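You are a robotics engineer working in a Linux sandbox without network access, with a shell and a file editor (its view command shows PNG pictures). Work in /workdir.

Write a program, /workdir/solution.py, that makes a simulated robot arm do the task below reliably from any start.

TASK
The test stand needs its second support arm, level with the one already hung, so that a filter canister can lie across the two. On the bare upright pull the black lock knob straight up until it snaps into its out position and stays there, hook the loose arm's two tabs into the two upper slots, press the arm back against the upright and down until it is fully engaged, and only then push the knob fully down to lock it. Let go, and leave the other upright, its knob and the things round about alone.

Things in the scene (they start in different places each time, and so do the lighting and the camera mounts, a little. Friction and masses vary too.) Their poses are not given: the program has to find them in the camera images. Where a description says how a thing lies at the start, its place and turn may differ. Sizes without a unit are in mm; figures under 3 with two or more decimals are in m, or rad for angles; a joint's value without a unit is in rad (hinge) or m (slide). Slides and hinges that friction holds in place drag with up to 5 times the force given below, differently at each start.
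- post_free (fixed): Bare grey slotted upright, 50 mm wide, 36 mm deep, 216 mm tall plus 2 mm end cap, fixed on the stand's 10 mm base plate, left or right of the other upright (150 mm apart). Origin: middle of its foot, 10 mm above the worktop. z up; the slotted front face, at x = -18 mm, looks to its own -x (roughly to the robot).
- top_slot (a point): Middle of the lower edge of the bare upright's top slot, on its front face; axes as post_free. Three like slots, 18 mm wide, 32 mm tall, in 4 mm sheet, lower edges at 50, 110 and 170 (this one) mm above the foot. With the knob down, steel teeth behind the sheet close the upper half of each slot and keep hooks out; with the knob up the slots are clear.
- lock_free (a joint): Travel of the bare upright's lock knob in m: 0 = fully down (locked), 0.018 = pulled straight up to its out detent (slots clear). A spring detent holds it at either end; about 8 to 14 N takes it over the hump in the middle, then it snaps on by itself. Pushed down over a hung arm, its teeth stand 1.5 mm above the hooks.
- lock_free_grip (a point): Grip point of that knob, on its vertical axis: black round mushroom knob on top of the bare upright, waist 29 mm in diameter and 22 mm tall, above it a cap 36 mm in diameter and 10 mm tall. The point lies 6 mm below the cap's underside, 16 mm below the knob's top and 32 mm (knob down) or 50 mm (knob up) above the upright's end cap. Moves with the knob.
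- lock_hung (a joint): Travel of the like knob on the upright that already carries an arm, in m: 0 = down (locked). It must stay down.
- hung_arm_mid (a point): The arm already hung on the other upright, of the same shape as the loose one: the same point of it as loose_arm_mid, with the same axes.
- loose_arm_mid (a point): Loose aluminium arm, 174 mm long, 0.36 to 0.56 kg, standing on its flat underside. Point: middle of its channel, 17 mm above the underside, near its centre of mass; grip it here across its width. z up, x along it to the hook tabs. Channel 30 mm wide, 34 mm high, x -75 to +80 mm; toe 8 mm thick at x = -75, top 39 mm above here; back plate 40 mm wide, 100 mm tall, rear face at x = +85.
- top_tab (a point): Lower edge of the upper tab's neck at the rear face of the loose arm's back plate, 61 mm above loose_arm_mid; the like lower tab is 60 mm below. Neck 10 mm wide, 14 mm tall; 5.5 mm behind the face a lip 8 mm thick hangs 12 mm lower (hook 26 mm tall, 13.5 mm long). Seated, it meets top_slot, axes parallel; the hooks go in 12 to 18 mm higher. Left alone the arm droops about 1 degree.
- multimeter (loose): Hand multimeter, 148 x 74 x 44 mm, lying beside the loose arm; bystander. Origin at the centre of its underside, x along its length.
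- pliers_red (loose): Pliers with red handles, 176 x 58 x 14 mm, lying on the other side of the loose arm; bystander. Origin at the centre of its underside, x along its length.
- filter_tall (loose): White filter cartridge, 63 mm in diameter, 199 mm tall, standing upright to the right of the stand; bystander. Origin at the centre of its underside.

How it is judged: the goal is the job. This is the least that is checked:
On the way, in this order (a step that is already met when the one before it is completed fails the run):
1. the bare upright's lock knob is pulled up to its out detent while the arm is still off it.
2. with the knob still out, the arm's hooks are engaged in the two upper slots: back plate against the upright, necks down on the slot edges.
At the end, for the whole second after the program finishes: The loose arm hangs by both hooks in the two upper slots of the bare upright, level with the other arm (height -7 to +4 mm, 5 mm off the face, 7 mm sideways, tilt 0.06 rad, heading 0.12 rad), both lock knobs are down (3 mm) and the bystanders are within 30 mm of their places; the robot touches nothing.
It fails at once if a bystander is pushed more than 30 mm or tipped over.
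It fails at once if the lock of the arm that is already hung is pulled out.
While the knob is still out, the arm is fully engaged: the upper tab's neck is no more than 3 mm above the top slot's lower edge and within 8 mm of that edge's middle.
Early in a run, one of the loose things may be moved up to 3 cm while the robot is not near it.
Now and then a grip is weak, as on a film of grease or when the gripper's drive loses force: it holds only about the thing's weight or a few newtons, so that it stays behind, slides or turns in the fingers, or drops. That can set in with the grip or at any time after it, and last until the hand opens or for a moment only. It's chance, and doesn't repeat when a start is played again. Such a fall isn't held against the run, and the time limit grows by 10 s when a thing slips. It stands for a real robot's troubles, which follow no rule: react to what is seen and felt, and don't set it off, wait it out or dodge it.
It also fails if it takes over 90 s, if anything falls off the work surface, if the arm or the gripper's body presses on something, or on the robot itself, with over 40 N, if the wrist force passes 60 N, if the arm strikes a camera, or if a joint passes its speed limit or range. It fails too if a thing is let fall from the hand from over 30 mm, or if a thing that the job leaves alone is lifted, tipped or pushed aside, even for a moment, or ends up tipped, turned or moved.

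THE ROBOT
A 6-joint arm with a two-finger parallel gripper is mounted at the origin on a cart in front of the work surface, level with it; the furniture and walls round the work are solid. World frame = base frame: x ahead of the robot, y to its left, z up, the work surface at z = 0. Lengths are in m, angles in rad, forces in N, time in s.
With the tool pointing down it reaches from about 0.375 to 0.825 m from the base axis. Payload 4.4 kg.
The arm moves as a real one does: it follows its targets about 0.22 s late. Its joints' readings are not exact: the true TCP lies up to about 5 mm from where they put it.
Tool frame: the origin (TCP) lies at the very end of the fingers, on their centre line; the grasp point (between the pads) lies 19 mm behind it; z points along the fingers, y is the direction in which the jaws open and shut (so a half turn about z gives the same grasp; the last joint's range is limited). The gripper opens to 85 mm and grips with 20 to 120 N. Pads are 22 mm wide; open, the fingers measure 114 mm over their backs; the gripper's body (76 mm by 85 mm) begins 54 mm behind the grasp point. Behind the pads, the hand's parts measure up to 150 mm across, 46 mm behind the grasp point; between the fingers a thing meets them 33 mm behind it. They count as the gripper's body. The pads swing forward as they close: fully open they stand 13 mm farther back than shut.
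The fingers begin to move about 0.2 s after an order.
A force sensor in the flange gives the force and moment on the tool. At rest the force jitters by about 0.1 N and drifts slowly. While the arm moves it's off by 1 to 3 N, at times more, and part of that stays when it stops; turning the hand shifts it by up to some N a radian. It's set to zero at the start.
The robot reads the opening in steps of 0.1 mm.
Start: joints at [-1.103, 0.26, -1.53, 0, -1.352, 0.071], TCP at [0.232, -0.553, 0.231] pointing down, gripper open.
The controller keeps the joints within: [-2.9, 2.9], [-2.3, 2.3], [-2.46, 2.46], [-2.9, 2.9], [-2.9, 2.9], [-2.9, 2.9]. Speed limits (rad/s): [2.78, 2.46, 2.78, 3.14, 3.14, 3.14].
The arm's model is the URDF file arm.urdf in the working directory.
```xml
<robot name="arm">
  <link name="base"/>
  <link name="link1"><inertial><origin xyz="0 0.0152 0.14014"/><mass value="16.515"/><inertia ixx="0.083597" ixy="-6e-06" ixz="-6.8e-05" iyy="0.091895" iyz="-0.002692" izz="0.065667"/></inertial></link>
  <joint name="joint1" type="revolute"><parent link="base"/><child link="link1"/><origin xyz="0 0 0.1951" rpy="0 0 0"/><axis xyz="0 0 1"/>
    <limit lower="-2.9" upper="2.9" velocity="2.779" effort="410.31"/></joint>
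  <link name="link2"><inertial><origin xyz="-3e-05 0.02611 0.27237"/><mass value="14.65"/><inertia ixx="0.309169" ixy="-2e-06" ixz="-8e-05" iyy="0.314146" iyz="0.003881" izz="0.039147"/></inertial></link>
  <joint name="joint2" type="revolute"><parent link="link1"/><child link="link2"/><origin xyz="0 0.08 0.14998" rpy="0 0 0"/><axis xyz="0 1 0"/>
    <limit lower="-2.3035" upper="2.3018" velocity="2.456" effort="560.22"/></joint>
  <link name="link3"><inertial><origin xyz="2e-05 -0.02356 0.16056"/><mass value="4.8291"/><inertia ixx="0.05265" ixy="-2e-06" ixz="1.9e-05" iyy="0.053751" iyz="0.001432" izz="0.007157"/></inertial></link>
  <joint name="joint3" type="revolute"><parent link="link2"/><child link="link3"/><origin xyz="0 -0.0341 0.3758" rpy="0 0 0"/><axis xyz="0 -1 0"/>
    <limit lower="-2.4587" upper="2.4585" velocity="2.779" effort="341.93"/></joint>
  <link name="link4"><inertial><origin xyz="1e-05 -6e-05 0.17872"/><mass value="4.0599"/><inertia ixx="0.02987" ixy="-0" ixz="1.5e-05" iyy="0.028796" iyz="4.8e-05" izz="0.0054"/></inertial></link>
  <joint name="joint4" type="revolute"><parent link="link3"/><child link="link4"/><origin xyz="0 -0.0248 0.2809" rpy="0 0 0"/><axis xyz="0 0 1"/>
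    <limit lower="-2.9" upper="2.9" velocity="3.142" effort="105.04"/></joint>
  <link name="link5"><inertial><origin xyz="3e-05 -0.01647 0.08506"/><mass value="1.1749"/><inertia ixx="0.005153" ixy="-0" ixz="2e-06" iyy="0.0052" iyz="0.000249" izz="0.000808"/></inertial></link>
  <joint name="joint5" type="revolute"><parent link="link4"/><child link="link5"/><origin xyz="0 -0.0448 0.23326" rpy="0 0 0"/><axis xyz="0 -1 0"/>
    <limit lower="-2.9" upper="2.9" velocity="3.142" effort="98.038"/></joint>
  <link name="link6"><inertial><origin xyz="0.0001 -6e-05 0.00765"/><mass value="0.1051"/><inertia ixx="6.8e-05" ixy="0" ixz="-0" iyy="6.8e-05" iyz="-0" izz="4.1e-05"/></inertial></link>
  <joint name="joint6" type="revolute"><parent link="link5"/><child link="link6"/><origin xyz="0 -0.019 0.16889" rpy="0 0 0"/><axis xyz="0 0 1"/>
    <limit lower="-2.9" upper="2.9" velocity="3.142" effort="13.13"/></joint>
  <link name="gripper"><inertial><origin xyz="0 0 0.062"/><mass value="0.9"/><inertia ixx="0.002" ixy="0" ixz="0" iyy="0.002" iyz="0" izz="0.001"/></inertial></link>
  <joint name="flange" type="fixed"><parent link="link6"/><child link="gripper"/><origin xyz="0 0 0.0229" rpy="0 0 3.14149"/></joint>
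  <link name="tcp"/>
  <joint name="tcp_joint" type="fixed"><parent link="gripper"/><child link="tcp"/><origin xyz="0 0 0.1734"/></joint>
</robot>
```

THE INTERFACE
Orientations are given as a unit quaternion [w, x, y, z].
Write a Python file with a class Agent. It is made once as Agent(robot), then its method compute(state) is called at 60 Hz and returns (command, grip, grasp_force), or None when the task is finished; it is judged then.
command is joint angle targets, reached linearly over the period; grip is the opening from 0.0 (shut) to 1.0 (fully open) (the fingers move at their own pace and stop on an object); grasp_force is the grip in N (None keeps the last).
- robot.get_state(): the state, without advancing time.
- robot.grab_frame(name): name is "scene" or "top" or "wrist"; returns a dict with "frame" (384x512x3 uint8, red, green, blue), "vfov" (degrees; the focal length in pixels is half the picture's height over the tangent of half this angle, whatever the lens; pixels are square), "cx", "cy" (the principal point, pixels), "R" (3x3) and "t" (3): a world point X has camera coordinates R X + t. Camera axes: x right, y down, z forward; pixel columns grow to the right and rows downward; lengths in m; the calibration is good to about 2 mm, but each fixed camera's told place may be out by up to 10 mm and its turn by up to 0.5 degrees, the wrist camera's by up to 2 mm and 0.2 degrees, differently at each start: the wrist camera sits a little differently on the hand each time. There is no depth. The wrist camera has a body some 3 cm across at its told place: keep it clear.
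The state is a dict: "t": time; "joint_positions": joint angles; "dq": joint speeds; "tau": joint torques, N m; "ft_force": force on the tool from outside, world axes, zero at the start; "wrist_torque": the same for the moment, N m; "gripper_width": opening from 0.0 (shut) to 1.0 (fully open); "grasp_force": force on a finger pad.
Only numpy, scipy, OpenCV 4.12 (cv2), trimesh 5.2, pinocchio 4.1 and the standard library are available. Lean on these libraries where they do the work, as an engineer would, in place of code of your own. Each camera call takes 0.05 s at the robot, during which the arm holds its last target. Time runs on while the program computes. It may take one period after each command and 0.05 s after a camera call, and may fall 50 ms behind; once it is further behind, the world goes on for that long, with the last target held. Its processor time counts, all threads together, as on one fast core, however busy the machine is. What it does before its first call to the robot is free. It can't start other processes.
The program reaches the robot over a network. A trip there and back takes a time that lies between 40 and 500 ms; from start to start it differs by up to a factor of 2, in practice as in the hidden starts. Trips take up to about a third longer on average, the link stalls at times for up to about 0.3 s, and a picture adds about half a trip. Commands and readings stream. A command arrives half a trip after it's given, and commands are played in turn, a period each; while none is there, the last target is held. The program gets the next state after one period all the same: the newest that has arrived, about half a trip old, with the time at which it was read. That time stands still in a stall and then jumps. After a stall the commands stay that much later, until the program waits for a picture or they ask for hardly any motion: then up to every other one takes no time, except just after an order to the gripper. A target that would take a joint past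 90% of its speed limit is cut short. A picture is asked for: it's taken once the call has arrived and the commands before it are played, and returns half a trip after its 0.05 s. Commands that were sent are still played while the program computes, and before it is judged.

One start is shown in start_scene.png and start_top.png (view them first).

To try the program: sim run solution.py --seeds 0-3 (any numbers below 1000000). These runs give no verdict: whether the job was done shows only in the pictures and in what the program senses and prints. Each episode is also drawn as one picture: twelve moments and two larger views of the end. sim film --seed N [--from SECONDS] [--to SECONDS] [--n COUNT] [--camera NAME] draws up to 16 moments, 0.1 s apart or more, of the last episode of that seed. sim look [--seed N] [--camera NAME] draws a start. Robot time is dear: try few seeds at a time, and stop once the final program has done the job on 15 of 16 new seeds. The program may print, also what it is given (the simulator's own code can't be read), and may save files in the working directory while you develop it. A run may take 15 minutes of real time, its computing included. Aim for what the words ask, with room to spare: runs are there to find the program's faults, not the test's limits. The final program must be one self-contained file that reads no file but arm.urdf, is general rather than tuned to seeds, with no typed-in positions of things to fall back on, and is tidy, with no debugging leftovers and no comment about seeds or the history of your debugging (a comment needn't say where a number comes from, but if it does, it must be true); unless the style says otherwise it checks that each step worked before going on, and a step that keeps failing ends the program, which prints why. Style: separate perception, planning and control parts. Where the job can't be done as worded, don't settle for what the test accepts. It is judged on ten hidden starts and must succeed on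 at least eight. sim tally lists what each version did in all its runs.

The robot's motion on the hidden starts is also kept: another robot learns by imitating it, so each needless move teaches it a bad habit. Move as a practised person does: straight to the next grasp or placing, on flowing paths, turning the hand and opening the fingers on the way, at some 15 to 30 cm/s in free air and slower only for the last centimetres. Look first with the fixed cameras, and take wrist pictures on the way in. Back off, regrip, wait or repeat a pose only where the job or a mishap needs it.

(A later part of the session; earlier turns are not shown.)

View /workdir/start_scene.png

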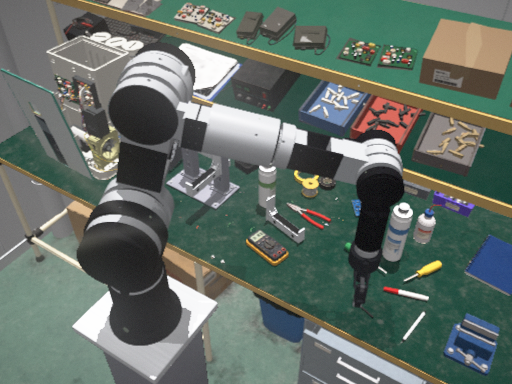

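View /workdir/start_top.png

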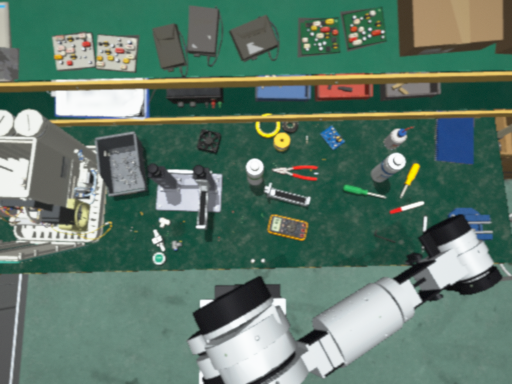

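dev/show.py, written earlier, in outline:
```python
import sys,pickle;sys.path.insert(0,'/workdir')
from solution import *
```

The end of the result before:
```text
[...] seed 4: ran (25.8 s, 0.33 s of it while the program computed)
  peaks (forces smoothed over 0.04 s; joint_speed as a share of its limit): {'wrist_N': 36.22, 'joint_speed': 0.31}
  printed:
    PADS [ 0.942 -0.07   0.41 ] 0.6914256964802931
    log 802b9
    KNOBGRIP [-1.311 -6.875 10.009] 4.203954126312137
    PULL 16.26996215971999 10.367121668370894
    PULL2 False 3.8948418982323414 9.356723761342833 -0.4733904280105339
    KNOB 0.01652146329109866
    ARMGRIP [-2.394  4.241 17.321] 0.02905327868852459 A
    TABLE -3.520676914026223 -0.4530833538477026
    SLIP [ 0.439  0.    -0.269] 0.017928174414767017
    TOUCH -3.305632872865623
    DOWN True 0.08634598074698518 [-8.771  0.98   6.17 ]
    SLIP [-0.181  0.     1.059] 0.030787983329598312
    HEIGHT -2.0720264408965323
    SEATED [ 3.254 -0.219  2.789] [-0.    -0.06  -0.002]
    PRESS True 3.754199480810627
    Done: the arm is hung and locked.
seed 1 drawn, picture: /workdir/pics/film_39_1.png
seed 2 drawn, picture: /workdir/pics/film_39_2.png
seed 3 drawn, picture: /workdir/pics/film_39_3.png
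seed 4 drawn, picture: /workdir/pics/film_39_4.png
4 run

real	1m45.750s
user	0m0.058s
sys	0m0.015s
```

```bash
cd /workdir && python dev/show.py 802b9 17 26 8 | cut -c1-220
```

View /workdir/pics/film_39_4.png

```text
  PIC 0 wrist 0.1083
     fit [ 0.232 -0.554  0.249] [ 3.142  0.001 -1.174] 0.69 216
  PIC 1 top 0.225
     fit [ 0.63   0.182 -0.   ] [ 0.    -0.    -0.116] 0.85 373
     fit [ 0.63   0.182 -0.   ] [ 0.    -0.    -0.116] 0.85 373
     fit [ 0.63   0.181 -0.   ] [ 0.    -0.    -0.116] 0.62 385
     fit [ 0.548 -0.196  0.017] [ 0.    -0.    -2.403] 0.76 346
     fit [ 0.537 -0.206  0.017] [-0.    0.    0.74] 0.51 346
     fit [ 0.606 -0.069  0.017] [-0.     0.    -0.034] 0.25 355
0.00 pull_knob/approach/until [ 0.232 -0.553  0.25  -1.174 -0.001] [0. 0. 0.] F [0. 0. 0.] M [ 0.   -0.    0.01] w 84.9 g 0 cpu 611
  PIC 2 wrist 4.525
     fit [ 0.638  0.184 -0.001] [ 0.002  0.    -0.094] 0.96 210
4.19 pull_knob/approach/until [ 0.598  0.227  0.323 -0.118  0.295] [ 39.8  29.  -10. ] F [ 4.8 -2.7 -0. ] M [0.02 0.03 0.04] w 84.9 g 0 cpu 73
5.40 pull_knob/play/until [ 0.644  0.259  0.278 -0.092  0.299] [ 0.   0.1 -6.2] F [ 4.4 -1.6 -0.2] M [-0.03  0.08  0.02] w 54.0 g 0 cpu 1
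5.61 pull_knob/grip/until [ 0.644  0.259  0.272 -0.093  0.299] [ 0.2 -0.   0.9] F [ 4.8 -1.8  0.3] M [-0.03  0.05  0.03] w 54.0 g 0 cpu 0
6.09 pull_knob/push [ 0.645  0.258  0.272 -0.094  0.299] [-0.   0.4  4.2] F [ 3.  -4.5 15.2] M [-0.65 -0.4  -0.14] w 34.9 g 25 cpu 0
8.03 pull_knob/release/until [ 0.644  0.258  0.29  -0.095  0.297] [ 0.1  0.7 -0. ] F [ 5.3 10.9  1.7] M [ 2.14 -0.14  0.71] w 34.9 g 26 cpu 0
  PIC 3 wrist 8.5083
  PIC 4 top 8.6417
     fit [ 0.548 -0.196  0.017] [ 0.    -0.    -2.403] 0.76 346
     fit [ 0.541 -0.202  0.017] [-0.    -0.     0.741] 0.53 346
     fit [ 0.606 -0.072  0.017] [-0.    -0.    -0.098] 0.23 355
8.36 hang_arm/pick/approach/until [ 0.644  0.258  0.291 -0.096  0.297] [ 0.1  0.8 -0.8] F [ 5.  -1.5 -0.5] M [-0.04  0.02  0.04] w 43.2 g 0 cpu 366
  PIC 5 wrist 11.275
     fit [ 0.558 -0.198  0.013] [ 0.    -0.    -2.379] 0.91 168
11.13 hang_arm/pick/approach/until [ 0.52  -0.129  0.152  0.662  0.036] [ 11.2 -57.5 -53.6] F [9.  0.3 1.1] M [-0.04 -0.24  0.1 ] w 54.0 g 0 cpu 62
12.23 hang_arm/pick/grip/until [ 0.557 -0.2    0.027  0.763  0.   ] [-0.9 -0.1 -7.3] F [ 9.4  0.7 -0.5] M [ 0.02 -0.28  0.11] w 54.0 g 0 cpu 1
  PIC 6 wrist 12.9833
     fit [ 0.56  -0.199  0.015] [ 0.004  0.004 -2.373] 0.76 137
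12.78 hang_arm/carry/approach/until [ 0.558 -0.201  0.022  0.763  0.002] [-2.3  0.7 -2.4] F [ 7.5  6.6 28.1] M [1.22 0.17 0.08] w 29.1 g 74 cpu 146
  PIC 7 wrist 15.9833
     fit [0.484 0.257 0.16 ] [-0.004  0.023 -0.111] 0.8 137
15.84 hang_arm/hook/until [0.483 0.251 0.178 3.012 0.001] [ 14.9  21.  -37.6] F [ 3.8  9.7 -4.6] M [ 0.37 -0.13  0.06] w 28.9 g 74 cpu 23
17.01 hang_arm/hook/until [0.523 0.271 0.138 3.048 0.001] [ 6.1 -1.1  0.8] F [ 4.   8.7 -4.2] M [ 0.27 -0.13  0.06] w 28.9 g 74 cpu 0
17.07 hang_arm/hook/push [0.525 0.27  0.138 3.048 0.001] [ 5.9 -0.9  0.4] F [ 4.   9.2 -4.1] M [ 0.28 -0.11  0.08] w 28.9 g 74 cpu 0
17.14 hang_arm/hook/push [0.526 0.27  0.139 3.048 0.001] [ 5.9 -0.8  0. ] F [ 3.6  9.  -4.2] M [ 0.28 -0.1   0.07] w 28.9 g 74 cpu 0
17.27 hang_arm/hook/push [0.528 0.27  0.14  3.048 0.   ] [ 5.8 -0.7 -0.7] F [ 4.   8.3 -4.3] M [ 0.27 -0.11  0.05] w 28.9 g 74 cpu 0
17.41 hang_arm/hook/push [0.53  0.27  0.139 3.048 0.002] [ 6.1 -1.  -0.5] F [ 4.2  8.7 -4.3] M [ 0.27 -0.11  0.06] w 28.9 g 74 cpu 0
17.54 hang_arm/hook/push [0.533 0.27  0.139 3.048 0.002] [ 6.2 -0.9 -0. ] F [ 4.2  9.3 -4.3] M [ 0.29 -0.13  0.06] w 28.9 g 74 cpu 0
17.68 hang_arm/hook/push [0.535 0.269 0.139 3.047 0.003] [ 5.9 -0.7  0.2] F [ 4.8  9.1 -4.1] M [ 0.3  -0.13  0.08] w 28.9 g 74 cpu 1
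17.80 hang_arm/hook/push [0.537 0.269 0.139 3.047 0.003] [ 4.8 -0.6  0.1] F [ 4.3  9.  -4.1] M [ 0.29 -0.14  0.07] w 28.9 g 74 cpu 1
17.94 hang_arm/hook/push [0.54  0.269 0.139 3.047 0.003] [ 3.5 -0.5  0. ] F [ 4.1  9.1 -4.5] M [ 0.27 -0.12  0.07] w 28.9 g 74 cpu 0
18.07 hang_arm/hook/push [0.541 0.269 0.139 3.047 0.003] [ 3.1 -0.5  0.1] F [ 4.1  8.7 -4.1] M [ 0.27 -0.11  0.05] w 28.9 g 74 cpu 0
18.21 hang_arm/hook/push [0.542 0.269 0.139 3.047 0.003] [ 3.  -0.4  0.1] F [ 4.1  8.3 -4.3] M [ 0.27 -0.11  0.07] w 28.9 g 74 cpu 1
18.34 hang_arm/hook/push [0.543 0.269 0.139 3.047 0.003] [ 2.9 -0.5 -0.1] F [ 4.6  8.2 -4.6] M [ 0.25 -0.12  0.06] w 28.9 g 74 cpu 0
18.47 hang_arm/hook/push [0.544 0.268 0.139 3.047 0.002] [ 2.9 -0.5 -0.1] F [ 4.3  8.6 -4.4] M [ 0.27 -0.11  0.06] w 28.9 g 74 cpu 0
18.61 hang_arm/hook/push [0.546 0.268 0.139 3.047 0.003] [ 2.9 -0.5  0. ] F [ 4.   8.3 -4.5] M [ 0.27 -0.11  0.05] w 28.9 g 74 cpu 0
18.74 hang_arm/hook/push [0.547 0.268 0.139 3.047 0.003] [ 2.9 -0.4  0.1] F [ 4.   8.7 -4.6] M [ 0.27 -0.1   0.06] w 28.9 g 74 cpu 0
18.84 hang_arm/hook/press_down/push [0.547 0.268 0.139 3.047 0.003] [ 0.3 -0.2 -0.3] F [-2.1 10.2 -5.3] M [0.45 0.55 0.04] w 28.9 g 74 cpu 2
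18.86 hang_arm/hook/press_down/push [0.547 0.268 0.139 3.048 0.004] [-0.1 -0.4 -1.2] F [-3.1 10.3 -5.2] M [0.45 0.66 0.03] w 28.9 g 74 cpu 0
19.01 hang_arm/hook/press_down/push [0.547 0.268 0.138 3.048 0.006] [-1.5 -0.9 -4. ] F [-13.   12.2  -1.6] M [ 0.76  2.06 -0.12] w 28.9 g 75 cpu 1
19.14 hang_arm/hook/press_down/push [0.547 0.268 0.138 3.048 0.006] [-1.6 -0.8 -6.2] F [-11.8  10.7  -2.3] M [ 0.49  1.8  -0.19] w 28.9 g 75 cpu 0
19.27 hang_arm/hook/press_down/push [0.547 0.268 0.138 3.048 0.006] [-1.8 -0.8 -8.9] F [-11.8  10.6  -2.1] M [ 0.51  1.81 -0.17] w 28.9 g 75 cpu 0
19.41 hang_arm/hook/press_down/push [0.547 0.268 0.138 3.048 0.006] [ -2.   -0.8 -11.1] F [-12.6  10.3  -0.6] M [ 0.46  1.97 -0.23] w 28.9 g 75 cpu 0
19.54 hang_arm/hook/press_down/push [0.547 0.268 0.136 3.048 0.004] [ -2.1  -0.7 -12. ] F [-8.4 10.4 -1.4] M [ 0.39  1.41 -0.18] w 28.9 g 75 cpu 0
19.66 hang_arm/hook/press_down/push [0.547 0.268 0.134 3.048 0.004] [ -2.1  -0.8 -11.8] F [-7.2 10.1 -1.7] M [ 0.37  1.23 -0.15] w 28.9 g 75 cpu 0
19.81 hang_arm/hook/press_down/push [0.547 0.268 0.13  3.048 0.004] [-2.2 -0.7 -9.5] F [-5.7 10.2 -2. ] M [ 0.34  0.93 -0.12] w 28.9 g 74 cpu 0
19.94 hang_arm/hook/press_down/push [0.547 0.268 0.128 3.048 0.004] [-2.2 -0.7 -7.6] F [-3.7 10.2 -2.3] M [ 0.34  0.67 -0.08] w 28.9 g 74 cpu 0
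20.07 hang_arm/hook/press_down/push [0.547 0.268 0.126 3.048 0.004] [-2.1 -0.7 -6.8] F [-3.1  9.4 -2.7] M [ 0.31  0.57 -0.08] w 28.9 g 74 cpu 0
20.21 hang_arm/hook/press_down/push [0.547 0.268 0.125 3.048 0.004] [-2.1 -0.7 -6.5] F [-3.7  9.7 -2.4] M [ 0.31  0.69 -0.1 ] w 28.9 g 74 cpu 0
20.34 hang_arm/hook/press_down/push [0.547 0.268 0.125 3.048 0.004] [-2.1 -0.8 -6.6] F [-4.2  9.5 -2.3] M [ 0.34  0.76 -0.1 ] w 28.9 g 74 cpu 0
20.48 hang_arm/hook/press_down/push [0.547 0.268 0.124 3.048 0.004] [-2.1 -0.8 -6.6] F [-3.9  9.9 -0.6] M [ 0.32  0.75 -0.1 ] w 28.9 g 75 cpu 0
  PIC 8 wrist 20.7333
     fit [0.544 0.268 0.118] [ 0.     0.036 -0.088] 0.82 143
20.53 hang_arm/let_go/release/until [0.547 0.268 0.124 3.048 0.004] [-2.1 -0.8 -1.7] F [-6.2  9.8  7.3] M [ 0.35  1.02 -0.14] w 28.9 g 76 cpu 16
20.79 hang_arm/let_go/release/until [0.547 0.268 0.124 3.048 0.004] [-2.1 -0.8 -1.3] F [-15.3  10.7  15.7] M [ 0.42  2.15 -0.21] w 28.9 g 77 cpu 0
20.93 hang_arm/let_go/release/until [0.547 0.268 0.124 3.048 0.004] [-2.1 -0.8 -1.2] F [-15.9  10.7  17.2] M [ 0.46  2.2  -0.2 ] w 28.9 g 77 cpu 0
21.07 hang_arm/let_go/release/until [0.547 0.268 0.123 3.048 0.004] [-2.2 -0.8 -1.2] F [4.2 8.6 0.2] M [ 0.26 -0.14  0.06] w 38.5 g 0 cpu 0
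21.10 hang_arm/let_go/until [0.547 0.268 0.124 3.048 0.003] [-2.  -0.7 -0.8] F [4.2 8.9 0.7] M [ 0.28 -0.13  0.07] w 43.4 g 0 cpu 17
21.19 hang_arm/let_go/until [0.547 0.268 0.123 3.048 0.004] [-0.8  0.   3.6] F [4.1 9.2 0.6] M [ 0.28 -0.14  0.08] w 53.8 g 0 cpu 0
21.32 hang_arm/let_go/until [0.546 0.267 0.122 3.048 0.006] [ 1.2  1.2 18. ] F [4.3 8.6 0.1] M [ 0.27 -0.11  0.05] w 54.0 g 0 cpu 0
21.47 hang_arm/let_go/until [0.546 0.267 0.123 3.048 0.005] [ 1.2  1.1 37.7] F [ 5.3  9.4 -0.1] M [ 0.32 -0.19  0.06] w 54.0 g 0 cpu 0
21.60 hang_arm/let_go/until [0.542 0.265 0.132 3.047 0.013] [ 6.3  3.  58.5] F [ 3.7  8.3 -0.9] M [ 0.27 -0.11  0.05] w 54.0 g 0 cpu 0
  PIC 9 wrist 21.85
     fit [0.544 0.268 0.119] [ 0.002 -0.014 -0.096] 0.71 194
     fit [0.545 0.268 0.118] [ 0.002 -0.06  -0.096] 0.82 204
21.70 press_knob/approach/until [0.544 0.266 0.149 3.047 0.01 ] [ 9.4  1.7 72.9] F [ 4.   8.3 -0.8] M [ 0.28 -0.14  0.06] w 54.0 g 0 cpu 36
21.87 press_knob/approach/until [0.548 0.268 0.186 3.047 0.002] [ 6.1 -0.9 39.4] F [ 3.5  9.  -0.4] M [ 0.27 -0.12  0.07] w 54.0 g 0 cpu 0
22.00 press_knob/approach/until [ 0.553  0.271  0.212  3.048 -0.006] [12.6 -4.3 47.9] F [5.  9.6 0.9] M [ 0.31 -0.14  0.07] w 54.0 g 0 cpu 0
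22.12 press_knob/approach/until [0.553 0.268 0.225 3.048 0.002] [29.  -3.5 66.4] F [ 3.6  8.7 -1.5] M [ 0.26 -0.11  0.07] w 52.6 g 0 cpu 0
22.27 press_knob/approach/until [0.561 0.266 0.253 3.048 0.004] [42.3 -3.7 63.6] F [ 5.   8.9 -1.9] M [ 0.28 -0.1   0.06] w 32.1 g 0 cpu 1
22.40 press_knob/approach/until [ 0.577  0.266  0.288  3.048 -0.004] [46.6 -5.2 43.4] F [5.1 8.8 0.9] M [ 0.29 -0.11  0.08] w 12.2 g 0 cpu 0
22.54 press_knob/approach/until [ 0.598  0.264  0.317  3.048 -0.008] [40.3 -5.2 16.5] F [ 4.5  9.6 -0.2] M [ 0.28 -0.12  0.08] w 0.0 g 0 cpu 0
22.68 press_knob/approach/until [ 0.619  0.263  0.332  3.047 -0.007] [25.6 -4.1 -6.4] F [5.  8.4 0.3] M [ 0.27 -0.13  0.06] w 0.0 g 0 cpu 1
22.81 press_knob/approach/until [ 0.635  0.261  0.334  3.046 -0.005] [ 10.   -2.7 -18.2] F [3.8 9.  1.2] M [ 0.27 -0.17  0.05] w 0.0 g 0 cpu 0
22.94 press_knob/approach/until [0.641 0.26  0.327 3.047 0.002] [  3.7  -1.1 -16.3] F [ 4.5  8.  -0.9] M [ 0.25 -0.12  0.05] w 0.0 g 0 cpu 0
23.07 press_knob/approach/until [0.643 0.259 0.322 3.048 0.002] [  1.5  -0.8 -16.3] F [4.3 8.6 0.5] M [ 0.28 -0.17  0.07] w 0.0 g 0 cpu 0
23.09 press_knob/push [0.644 0.26  0.322 3.048 0.   ] [  1.1  -0.9 -16.5] F [4.2 8.7 0.8] M [ 0.29 -0.15  0.06] w 0.0 g 0 cpu 0
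23.21 press_knob/push [ 0.644  0.26   0.317  3.048 -0.001] [  0.4  -1.  -15.9] F [4.2 9.2 0.9] M [ 0.28 -0.13  0.08] w 0.0 g 0 cpu 0
23.33 press_knob/push [ 0.644  0.259  0.312  3.048 -0.001] [  0.4  -0.8 -13.7] F [ 5.1 13.2  5.4] M [ 1.18 -0.3   0.06] w 0.0 g 3 cpu 0
23.48 press_knob/push [ 0.644  0.259  0.306  3.048 -0.001] [ 0.4 -0.8 -9.3] F [4.8 9.8 2. ] M [ 0.5  -0.24  0.07] w 0.0 g 1 cpu 0
23.61 press_knob/push [0.644 0.259 0.301 3.048 0.002] [ 0.7 -0.5 -4.5] F [ 4.1  8.7 -0.5] M [ 0.28 -0.12  0.06] w 0.0 g 0 cpu 0
23.69 press_knob/approach/until [0.644 0.258 0.298 3.048 0.003] [0.4 0.3 0. ] F [ 1.9 10.6 14.9] M [0.71 0.23 0.05] w 0.0 g 8 cpu 1
23.73 press_knob/approach/until [0.644 0.258 0.298 3.048 0.003] [0.3 0.4 0.4] F [-2.2 13.  39. ] M [1.16 1.11 0.06] w 0.0 g 19 cpu 0
23.88 press_knob/approach/until [0.644 0.258 0.298 3.048 0.003] [0.3 0.4 7.9] F [-2.2 12.8 35.8] M [1.11 1.07 0.06] w 0.0 g 18 cpu 1
24.00 press_knob/approach/until [0.644 0.258 0.298 3.048 0.003] [ 0.3  0.4 26.5] F [-2.2 12.8 35.8] M [1.11 1.06 0.06] w 0.0 g 18 cpu 0
24.14 press_knob/approach/until [0.643 0.258 0.3   3.048 0.006] [ 1.4  0.9 42.2] F [ 4.5  8.9 -0.3] M [ 0.27 -0.13  0.06] w 0.0 g 0 cpu 0
24.27 press_knob/approach/until [0.642 0.257 0.314 3.048 0.01 ] [ 2.3  1.4 33.8] F [ 4.1  8.4 -0.7] M [ 0.28 -0.13  0.05] w 0.0 g 0 cpu 0
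24.41 press_knob/approach/until [0.646 0.259 0.336 3.048 0.001] [-1.2 -0.3 12.7] F [4.9 8.8 0.3] M [ 0.27 -0.15  0.05] w 0.0 g 0 cpu 0
```

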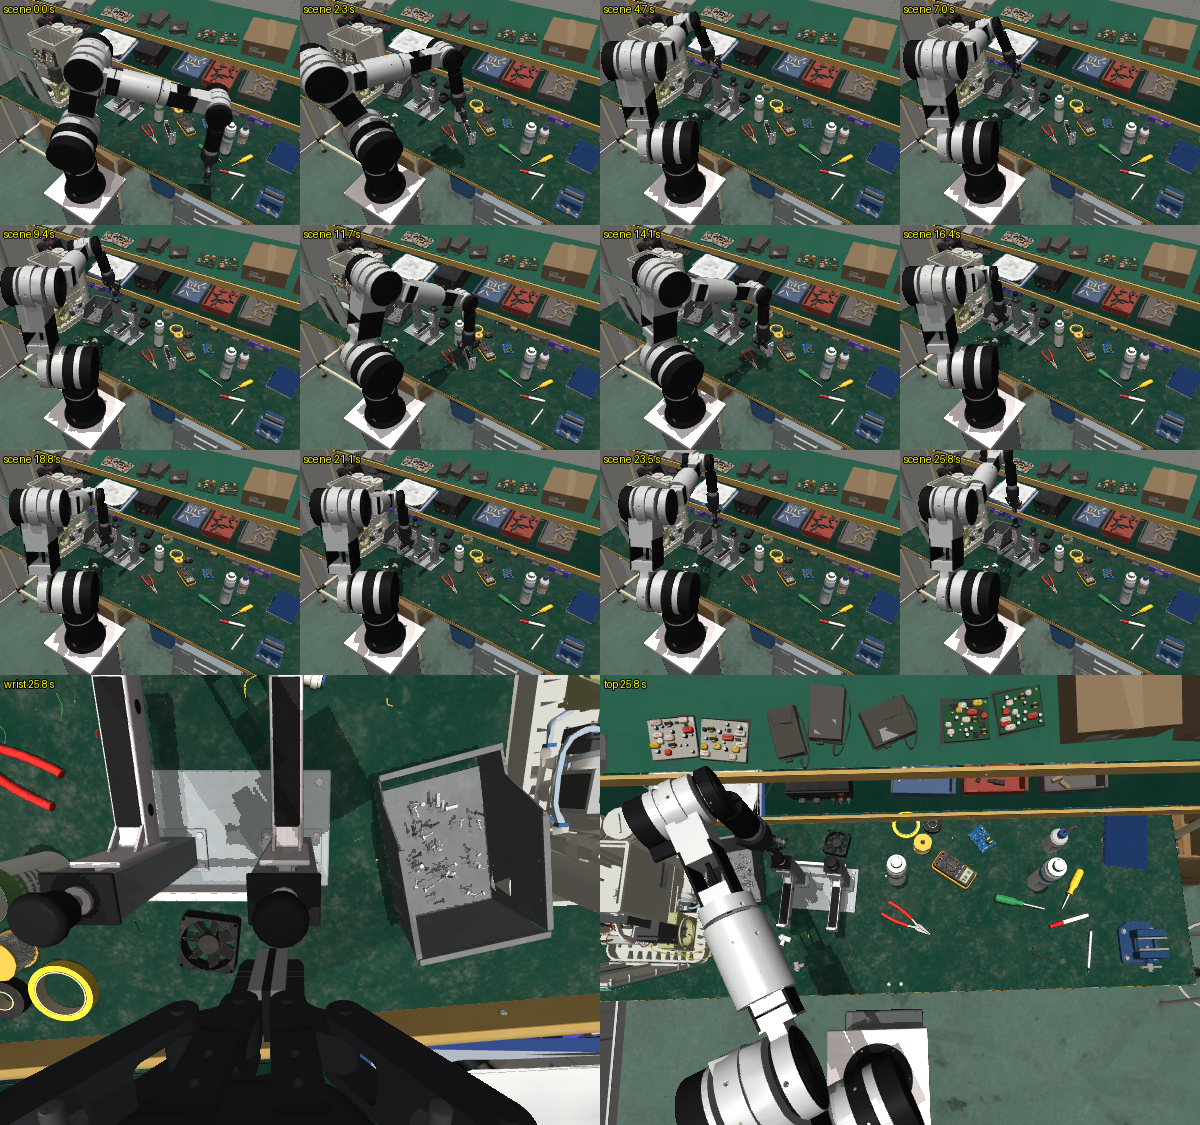

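```bash
cd /workdir && cat > dev/press.py <<'E'
from show import *
K=Kinematics()
for tag in sys.argv[1:]:
    L=[e for e in load(tag) if e[0]=='tick' and e[2] is not None]
    idx=[i for i,e in enumerate(L) if e[3].startswith('press_knob/push')]
    print(tag)
    z0=L[idx[0]][1]['ft_force']
    print(' '.join('%.1f:%.0f'%(K.forward(e[1]['joint_positions']).translation[2]*1000,(e[1]['ft_force']-z0)[2]) for e in L[idx[0]:idx[-1]+10]))
    idx=[i for i,e in enumerate(L) if e[3].startswith('pull_knob/push')]
    z0=L[idx[0]-40][1]['ft_force']
    print(' '.join('%.1f:%.0f'%(K.forward(e[1]['joint_positions']).translation[2]*1000,(e[1]['ft_force']-z0)[2]) for e in L[idx[0]-20:idx[-1]+30:3]))
E
cd dev && python press.py f61d8 27082 327c3 802b9
```

View /workdir/pics/m.png

```text
f61d8
326.6:0 326.4:0 326.2:1 325.8:1 325.5:1 324.8:1 324.3:1 323.9:1 323.3:1 322.6:1 321.8:1 321.0:1 319.7:1 319.3:1 318.4:1 317.5:4 316.8:11 315.5:7 315.1:7 314.4:7 313.2:5 312.9:4 312.5:4 311.8:3 310.8:2 310.1:2 309.1:2 308.4:1 307.8:1 307.4:1 306.4:0 306.1:0 305.5:0 305.0:0 304.4:0 303.7:0 303.5:0 303.2:0 302.7:-0 302.4:-1 302.2:-0 302.0:-0 301.9:-0 301.7:-0 301.7:0 301.6:0 301.5:-0 301.4:-0 301.4:0 301.3:0 301.2:0 301.2:0 301.2:0 301.1:0 301.0:0 300.9:1 300.8:0 300.8:0 300.7:0 300.6:0 300.5:0 300.4:0 300.3:0 300.2:0 300.1:0 300.1:0 300.0:0 299.9:1 299.7:1 299.7:1 299.6:2 299.5:5 299.4:8 299.3:11 299.2:14 299.2:16 299.2:17 299.1:18 299.1:19 299.1:20 299.1:20
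274.9:2 274.9:1 274.9:2 274.9:2 274.9:1 275.0:12 275.0:14 275.0:15 275.0:15 274.9:14 274.9:15 275.0:15 274.9:15 274.9:15 274.9:15 275.0:3 275.3:-12 275.7:-12 276.5:-10 277.6:-8 278.8:-7 279.9:-6 281.5:-5 282.7:-4 283.7:-3 284.6:-3 285.3:-3 285.9:-2 286.4:-2 286.8:-2 287.2:-1 287.6:-1 288.0:-1 288.4:0 288.8:0 289.2:0 289.6:0 290.0:1 290.4:1 290.7:2 291.1:2 291.4:2 291.7:3 292.0:3 292.4:4 292.7:4 293.1:6 293.3:-2 293.3:-2 293.3:-2 293.2:0 293.2:1 291.1:1 291.1:1
27082
325.7:0 325.3:-0 324.8:-1 324.3:-1 323.7:-1 323.1:-1 322.4:-1 321.6:-1 320.8:-1 320.0:-0 319.1:-0 318.3:-1 317.4:-0 316.7:12 316.0:9 315.2:6 314.6:6 313.9:6 313.2:5 312.9:5 312.0:4 311.3:3 310.7:3 310.1:3 309.4:2 308.8:2 308.2:1 307.5:1 306.8:0 306.2:-1 305.6:-1 305.0:-1 304.3:-1 304.1:-1 303.8:-1 302.8:-1 302.8:-1 302.4:-1 301.7:-1 301.4:-0 301.2:-0 301.0:-0 300.8:-0 300.7:-0 300.6:-0 300.5:-0 300.4:-0 300.4:-0 300.3:-0 300.2:-0 300.2:-0 300.1:-0 300.0:-0 300.0:-0 299.9:-0 299.8:-0 299.7:-0 299.7:-0 299.5:-0 299.4:-0 299.4:1 299.3:2 299.3:4 299.3:4 299.2:6 299.1:7 299.1:9 299.1:9 299.1:9 299.1:9 299.0:12 299.0:13 299.0:14 299.0:15
273.2:0 273.2:0 273.2:0 273.2:0 273.2:0 273.2:7 273.4:12 273.4:12 273.4:12 273.4:12 273.4:12 273.4:12 273.4:12 273.4:12 273.4:10 273.6:-5 274.0:-15 274.6:-13 275.5:-11 276.4:-10 278.0:-9 279.5:-8 280.9:-7 282.2:-5 283.2:-4 283.9:-4 284.6:-4 285.0:-3 285.5:-3 285.9:-2 286.3:-2 286.8:-2 287.2:-2 287.6:-1 287.9:-1 288.4:-1 288.7:-1 289.1:-0 289.4:0 289.8:1 290.1:1 290.5:1 290.8:2 291.2:2 291.5:3 291.7:-4 291.7:-2 291.7:-2 291.7:-7 291.7:-0 289.8:-1 290.1:-0
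327c3
327.7:0 327.4:0 326.8:1 326.3:0 325.8:0 325.4:0 324.4:-0 324.0:-0 323.6:0 321.9:-0 321.5:0 320.1:0 319.2:0 318.3:0 317.8:0 316.6:12 316.2:11 315.4:8 314.7:7 313.6:6 312.9:6 312.6:6 311.6:5 311.0:4 310.3:4 310.0:3 309.2:3 308.9:3 308.3:2 307.8:2 307.2:1 307.0:1 306.3:1 305.8:1 305.6:0 304.8:0 304.6:0 304.1:-0 303.8:-0 303.7:0 303.5:-0 303.3:-0 303.0:-0 302.9:0 302.8:-0 302.7:0 302.6:0 302.5:0 302.4:1 302.3:0 302.2:0 302.1:0 302.0:0 302.0:0 301.9:1 301.8:1 301.7:1 301.6:0 301.5:0 301.4:0 301.3:0 301.2:0 301.0:1 300.9:0 300.9:0 300.6:-0 300.5:-0 300.4:0 300.3:-0 300.2:-0 300.1:-0 300.1:-0 299.9:-0 299.7:-0 299.6:-0 299.6:-0 299.4:0 299.3:3 299.2:5 299.2:8 299.1:9 299.1:10 299.1:11 299.1:11 299.1:12 299.1:12 299.1:13 299.0:13
275.6:0 275.6:0 275.6:0 275.6:0 275.6:-0 275.6:0 275.7:9 275.6:8 275.6:8 275.7:8 275.6:8 275.7:8 275.7:9 275.6:9 275.6:9 275.9:-11 276.4:-14 277.0:-13 278.4:-11 280.0:-9 281.8:-8 283.1:-7 284.6:-6 285.9:-5 286.7:-4 287.4:-4 288.1:-3 288.4:-3 288.9:-3 289.3:-3 289.6:-3 290.0:-2 290.5:-1 290.9:-1 291.2:-1 291.6:-0 292.0:0 292.3:1 292.6:1 292.9:1 293.3:2 293.6:3 293.9:-4 293.9:-6 293.9:-6 293.9:-6 293.9:0 293.0:-0 292.7:-0 292.5:-0
802b9
321.9:0 321.7:0 321.5:0 320.3:-0 319.9:-0 318.8:-0 318.0:-0 317.2:0 316.4:14 315.7:11 314.9:9 314.1:7 313.5:7 312.8:6 312.4:6 311.8:5 311.1:5 310.2:3 309.6:3 309.0:3 308.4:3 307.7:2 307.0:2 306.3:1 305.6:0 304.9:-0 304.1:-1 303.4:-1 303.1:-1 302.0:-1 301.3:-1 300.7:-1 300.1:-1 299.6:-1 299.3:-1 298.9:-1 298.3:14 298.2:26 298.1:36 298.1:38 298.1:35 298.1:36 298.1:35 298.1:35 298.1:35
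272.3:0 272.3:0 272.3:0 272.3:0 272.3:0 272.3:8 272.3:15 272.4:15 272.3:15 272.4:15 272.4:15 272.3:15 272.4:15 272.3:16 272.3:15 272.5:4 272.7:-12 273.1:-14 273.8:-12 274.8:-11 276.0:-9 277.2:-9 278.2:-7 279.5:-6 280.5:-5 281.4:-5 282.1:-4 282.7:-4 283.3:-4 283.6:-3 284.0:-3 284.5:-3 284.9:-3 285.3:-2 285.8:-2 286.2:-2 286.6:-2 287.0:-1 287.4:-1 287.7:-1 288.1:-1 288.4:-1 288.7:-0 289.1:0 289.4:1 289.8:2 290.0:2 290.4:3 290.7:-3 290.7:-3 290.7:-3 290.7:-7 290.7:-0 288.3:0 288.3:0
```

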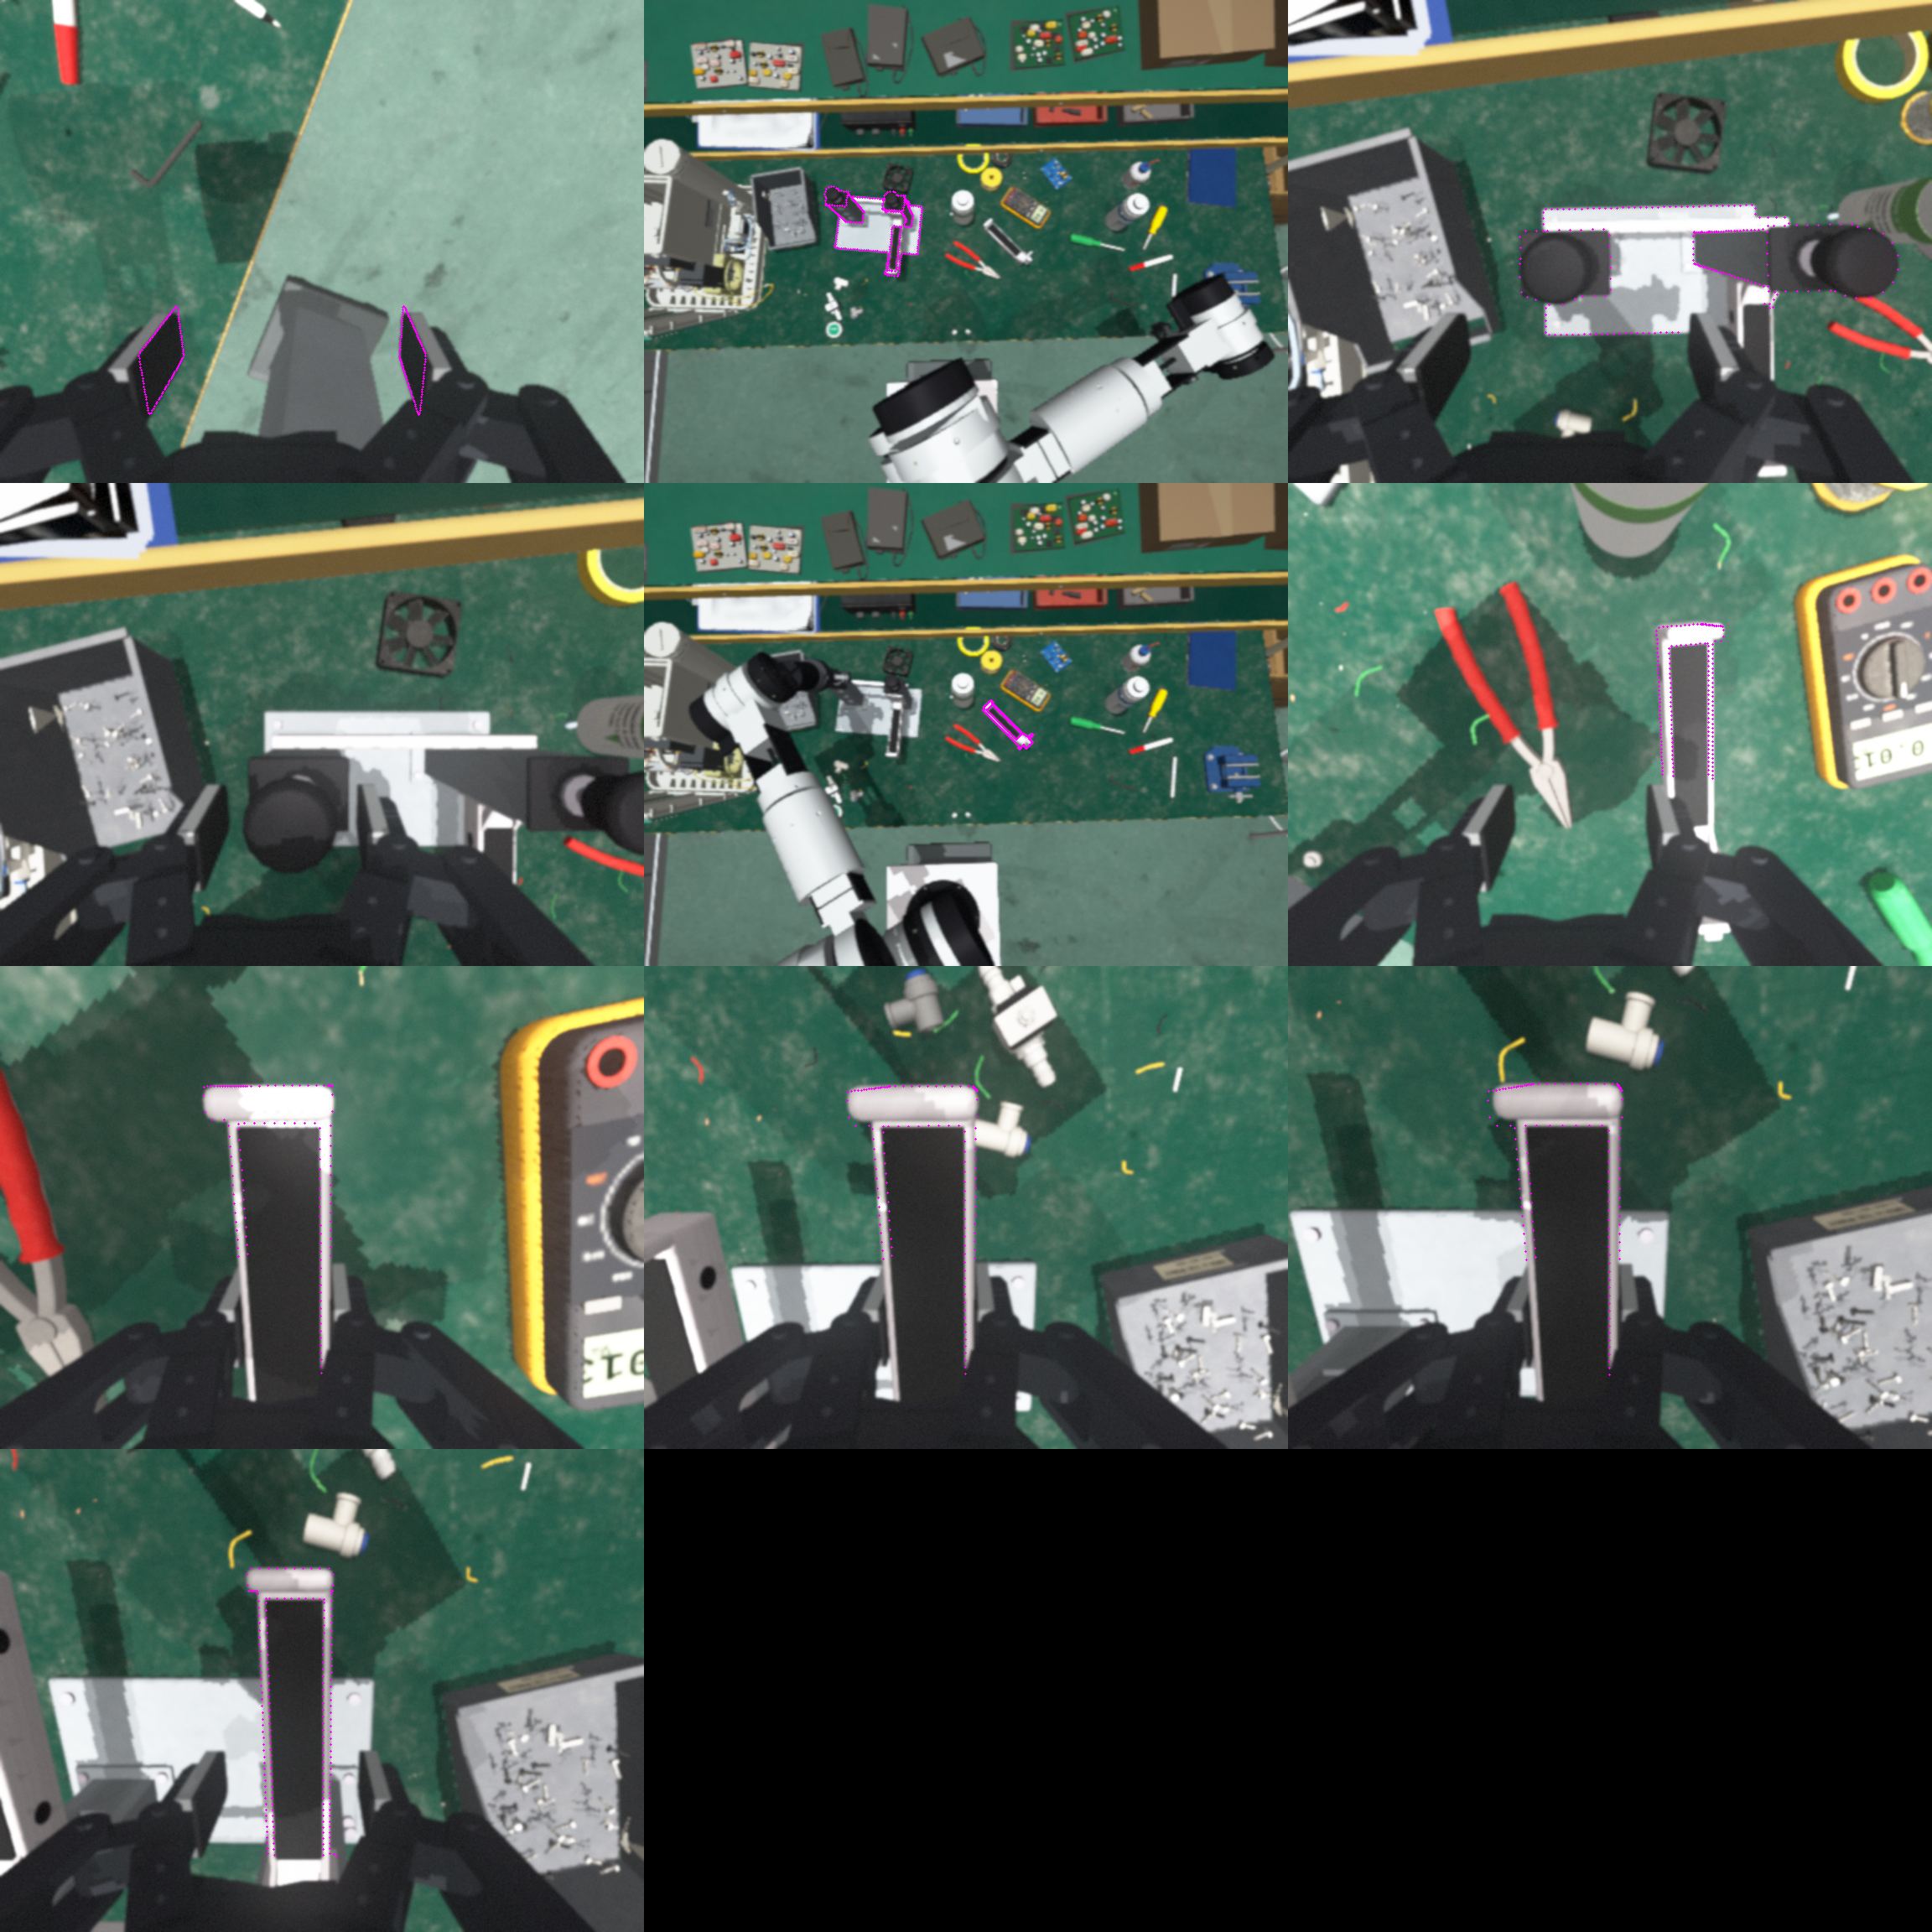

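```bash
cd /workdir && ls data | head -60; cat dev/plan.py; sed -n 278,304p solution.py
```

```text
explore.pkl
run_27082.pkl
run_327c3.pkl
run_56d72.pkl
run_802b9.pkl
run_c6a9f.pkl
run_f61d8.pkl
run_fa6a1.pkl
start_000_1004.pkl
start_001_1034.pkl
start_002_1038.pkl
start_003_1037.pkl
start_004_1040.pkl
start_005_1068.pkl
start_006_1071.pkl
start_007_1074.pkl
start_008_1077.pkl
start_009_1103.pkl
start_010_1106.pkl
start_011_1100.pkl
start_012_1109.pkl
start_013_1135.pkl
start_014_1132.pkl
start_015_1138.pkl
from show import *
import glob,time,os
K=Kinematics();W=Perception();P=Planner(K,W)
S=[]
for f in sorted(glob.glob('data/start*')):
    v=View(pickle.load(open(f,'rb'))['top']);W.filters=[];assert W.find_stand(v) and W.find_arm(v);W.find_filters(v)
    def rep(c,hold=None,arm=None):
        q=K.inverse(c[0],np.array([np.arctan2(c[0,1],c[0,0]),-.1,-1.9,0,-1.2,np.arctan2(c[0,1],c[0,0])-c[0,3]]),10);Q=[]
        for p in c:q=K.inverse(p,q,4);Q.append(q)
        return 'L%.2f/%.2f z%.2f cl%2.0f j3 %.2f j6 %.2f'%(np.linalg.norm(np.diff(c[:,:3],axis=0),axis=1).sum(),np.linalg.norm((c[-1]-c[0])[:3]),c[:,2].max(),1000*P.clearance(c,hold,arm).min(),np.min(np.array(Q)[:,2]),np.abs(np.array(Q)[:,5]).max())
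    try:
        g=P.knob_grasp()+.048*UP;t=time.process_time();hold,tn=P.choose_hold(g);pk=P.carrying(W.arm,hold)
        c1=P.transfer(g,pk+.05*UP,.08*UP,arm_pose=W.arm);t1=time.process_time()
        c2=P.transfer(pk+.045*UP,P.hooking(hold,P.STANDOFF),along(W.stand,-.04),hold);t2=time.process_time()
        st=P.hooking(hold,0,0);c3=P.transfer(st+.04*UP,P.knob_press(st)+.033*UP,.03*UP,arm_pose=P.seated())
        print(f[11:14],'A' if hold.rotation[0,0]<0 else 'B',tn is not None,len(W.filters),rep(c1,None,W.arm),'|',rep(c2,hold),'|',rep(c3,None,P.seated()),'%.0f %.0f'%((t1-t)*1e3,(t2-t1)*1e3))
    except Failure as e: print(f,e,hold.rotation[0,0])
def grey_blobs(view, thickness, areas, z):
    """Centre and long-axis direction of the colourless patches within the robot's reach."""
    smooth = cv2.GaussianBlur(view.rgb, (0, 0), 0.7).astype(np.float32)
    mask = np.uint8(np.ptp(smooth, axis=2) < 0.24 * smooth.max(2))
    pixel = (view.from_world.inverse().translation[2] - z) / view.focal
    size = int(thickness / pixel) | 1
    mask = cv2.morphologyEx(mask, cv2.MORPH_CLOSE, np.ones((2, 2), np.uint8))
    mask = cv2.morphologyEx(mask, cv2.MORPH_OPEN, cv2.getStructuringElement(cv2.MORPH_ELLIPSE, (size, size)))
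    for contour in cv2.findContours(mask, cv2.RETR_EXTERNAL, cv2.CHAIN_APPROX_SIMPLE)[0]:
        m = cv2.moments(contour)
        if not areas[0] < m["m00"] * pixel ** 2 < areas[1]:
            continue
        middle = np.array([m["m10"], m["m01"]]) / m["m00"]
        angle = 0.5 * np.arctan2(2 * m["mu11"], m["mu20"] - m["mu02"])
        centre = view.on_plane(middle, z)
        along = view.on_plane(middle + (np.cos(angle), np.sin(angle)), z) - centre
        if 0.28 < np.hypot(*centre[:2]) < 0.8:
            yield centre, np.arctan2(along[1], along[0])


def hand_mask(opening):
    """Pixel polygons that the gripper covers in the wrist picture."""
    left, right = 233 - 950 * opening, 233 + 950 * opening
    return [[(0, 300), (left - 110, 275), (left - 45, 234), (left + 1, 234), (left + 1, 384), (0, 384)],
            [(512, 300), (right + 120, 275), (right + 50, 234), (right - 1, 234), (right - 1, 384), (512, 384)],
            [(0, 325), (512, 325), (512, 384), (0, 384)]]
```

```bash
cd /workdir && cat > dev/pads.py <<'E'
from show import *
import glob
K=Kinematics();W=Perception()
R=[]
for f in sorted(glob.glob('data/start*')):
    d=pickle.load(open(f,'rb'))
    if not R: print(d.keys())
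    st=d.get('state');q=st['joint_positions'] if st else np.array([-1.103, 0.26, -1.53, 0, -1.352, 0.071])
    hand=K.forward(np.array(q));view=View(d['wrist'])
    fit = refine(W.pad_model, view, hand, np.array([2 * MM, 2 * MM, 2 * MM, 1e-4, 1e-4, 1e-4]), (7, 5, 3, 2))
    R.append(hand.actInv(fit.pose).translation*1000);print(f,R[-1],fit.quality,(hand.inverse()*view.from_world.inverse()).translation*1000)
print(np.mean(R,0),np.std(R,0))
E
python dev/pads.py
```

```text
dict_keys(['state', 'top', 'scene', 'wrist'])
data/start_000_1004.pkl [-0.401  0.525 -1.746] 0.6590368850483976 [  78.83    11.606 -123.079]
data/start_001_1034.pkl [-0.65   0.255 -1.001] 0.6822586481133338 [  78.836   11.629 -123.103]
data/start_002_1038.pkl [ 0.852 -0.016 -1.928] 0.6685367594088213 [  78.834   11.619 -123.105]
data/start_003_1037.pkl [-0.054 -1.335 -1.541] 0.6811426944551294 [  78.837   11.609 -123.105]
data/start_004_1040.pkl [ 0.934 -0.019  0.217] 0.6693357401651988 [  78.835   11.619 -123.103]
data/start_005_1068.pkl [ 2.077  0.424 -0.299] 0.6658786034093409 [  78.833   11.616 -123.09 ]
data/start_006_1071.pkl [ 0.651  0.529 -2.585] 0.6932187119766123 [  78.844   11.596 -123.091]
data/start_007_1074.pkl [ 0.641 -0.631 -1.706] 0.6797965530905169 [  78.837   11.597 -123.105]
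data/start_008_1077.pkl [ 0.353 -0.727 -1.611] 0.6786060739982668 [  78.844   11.614 -123.118]
data/start_009_1103.pkl [-0.501 -1.304 -0.178] 0.6390404599388664 [  78.834   11.618 -123.119]
data/start_010_1106.pkl [-0.771  0.469 -0.577] 0.6803731727269393 [  78.842   11.615 -123.113]
data/start_011_1100.pkl [ 0.686  0.692 -1.522] 0.6809285626272668 [  78.833   11.636 -123.077]
data/start_012_1109.pkl [ 1.386 -0.16  -2.582] 0.6781077660167835 [  78.836   11.624 -123.11 ]
data/start_013_1135.pkl [-0.229  0.296 -1.318] 0.6544765731973778 [  78.838   11.599 -123.13 ]
data/start_014_1132.pkl [ 0.805  0.928 -1.817] 0.6536762150212946 [  78.832   11.621 -123.095]
data/start_015_1138.pkl [ 1.008 -1.932 -2.294] 0.6861073110234488 [  78.844   11.6   -123.108]
[ 0.424 -0.126 -1.405] [0.772 0.805 0.81 ]
```

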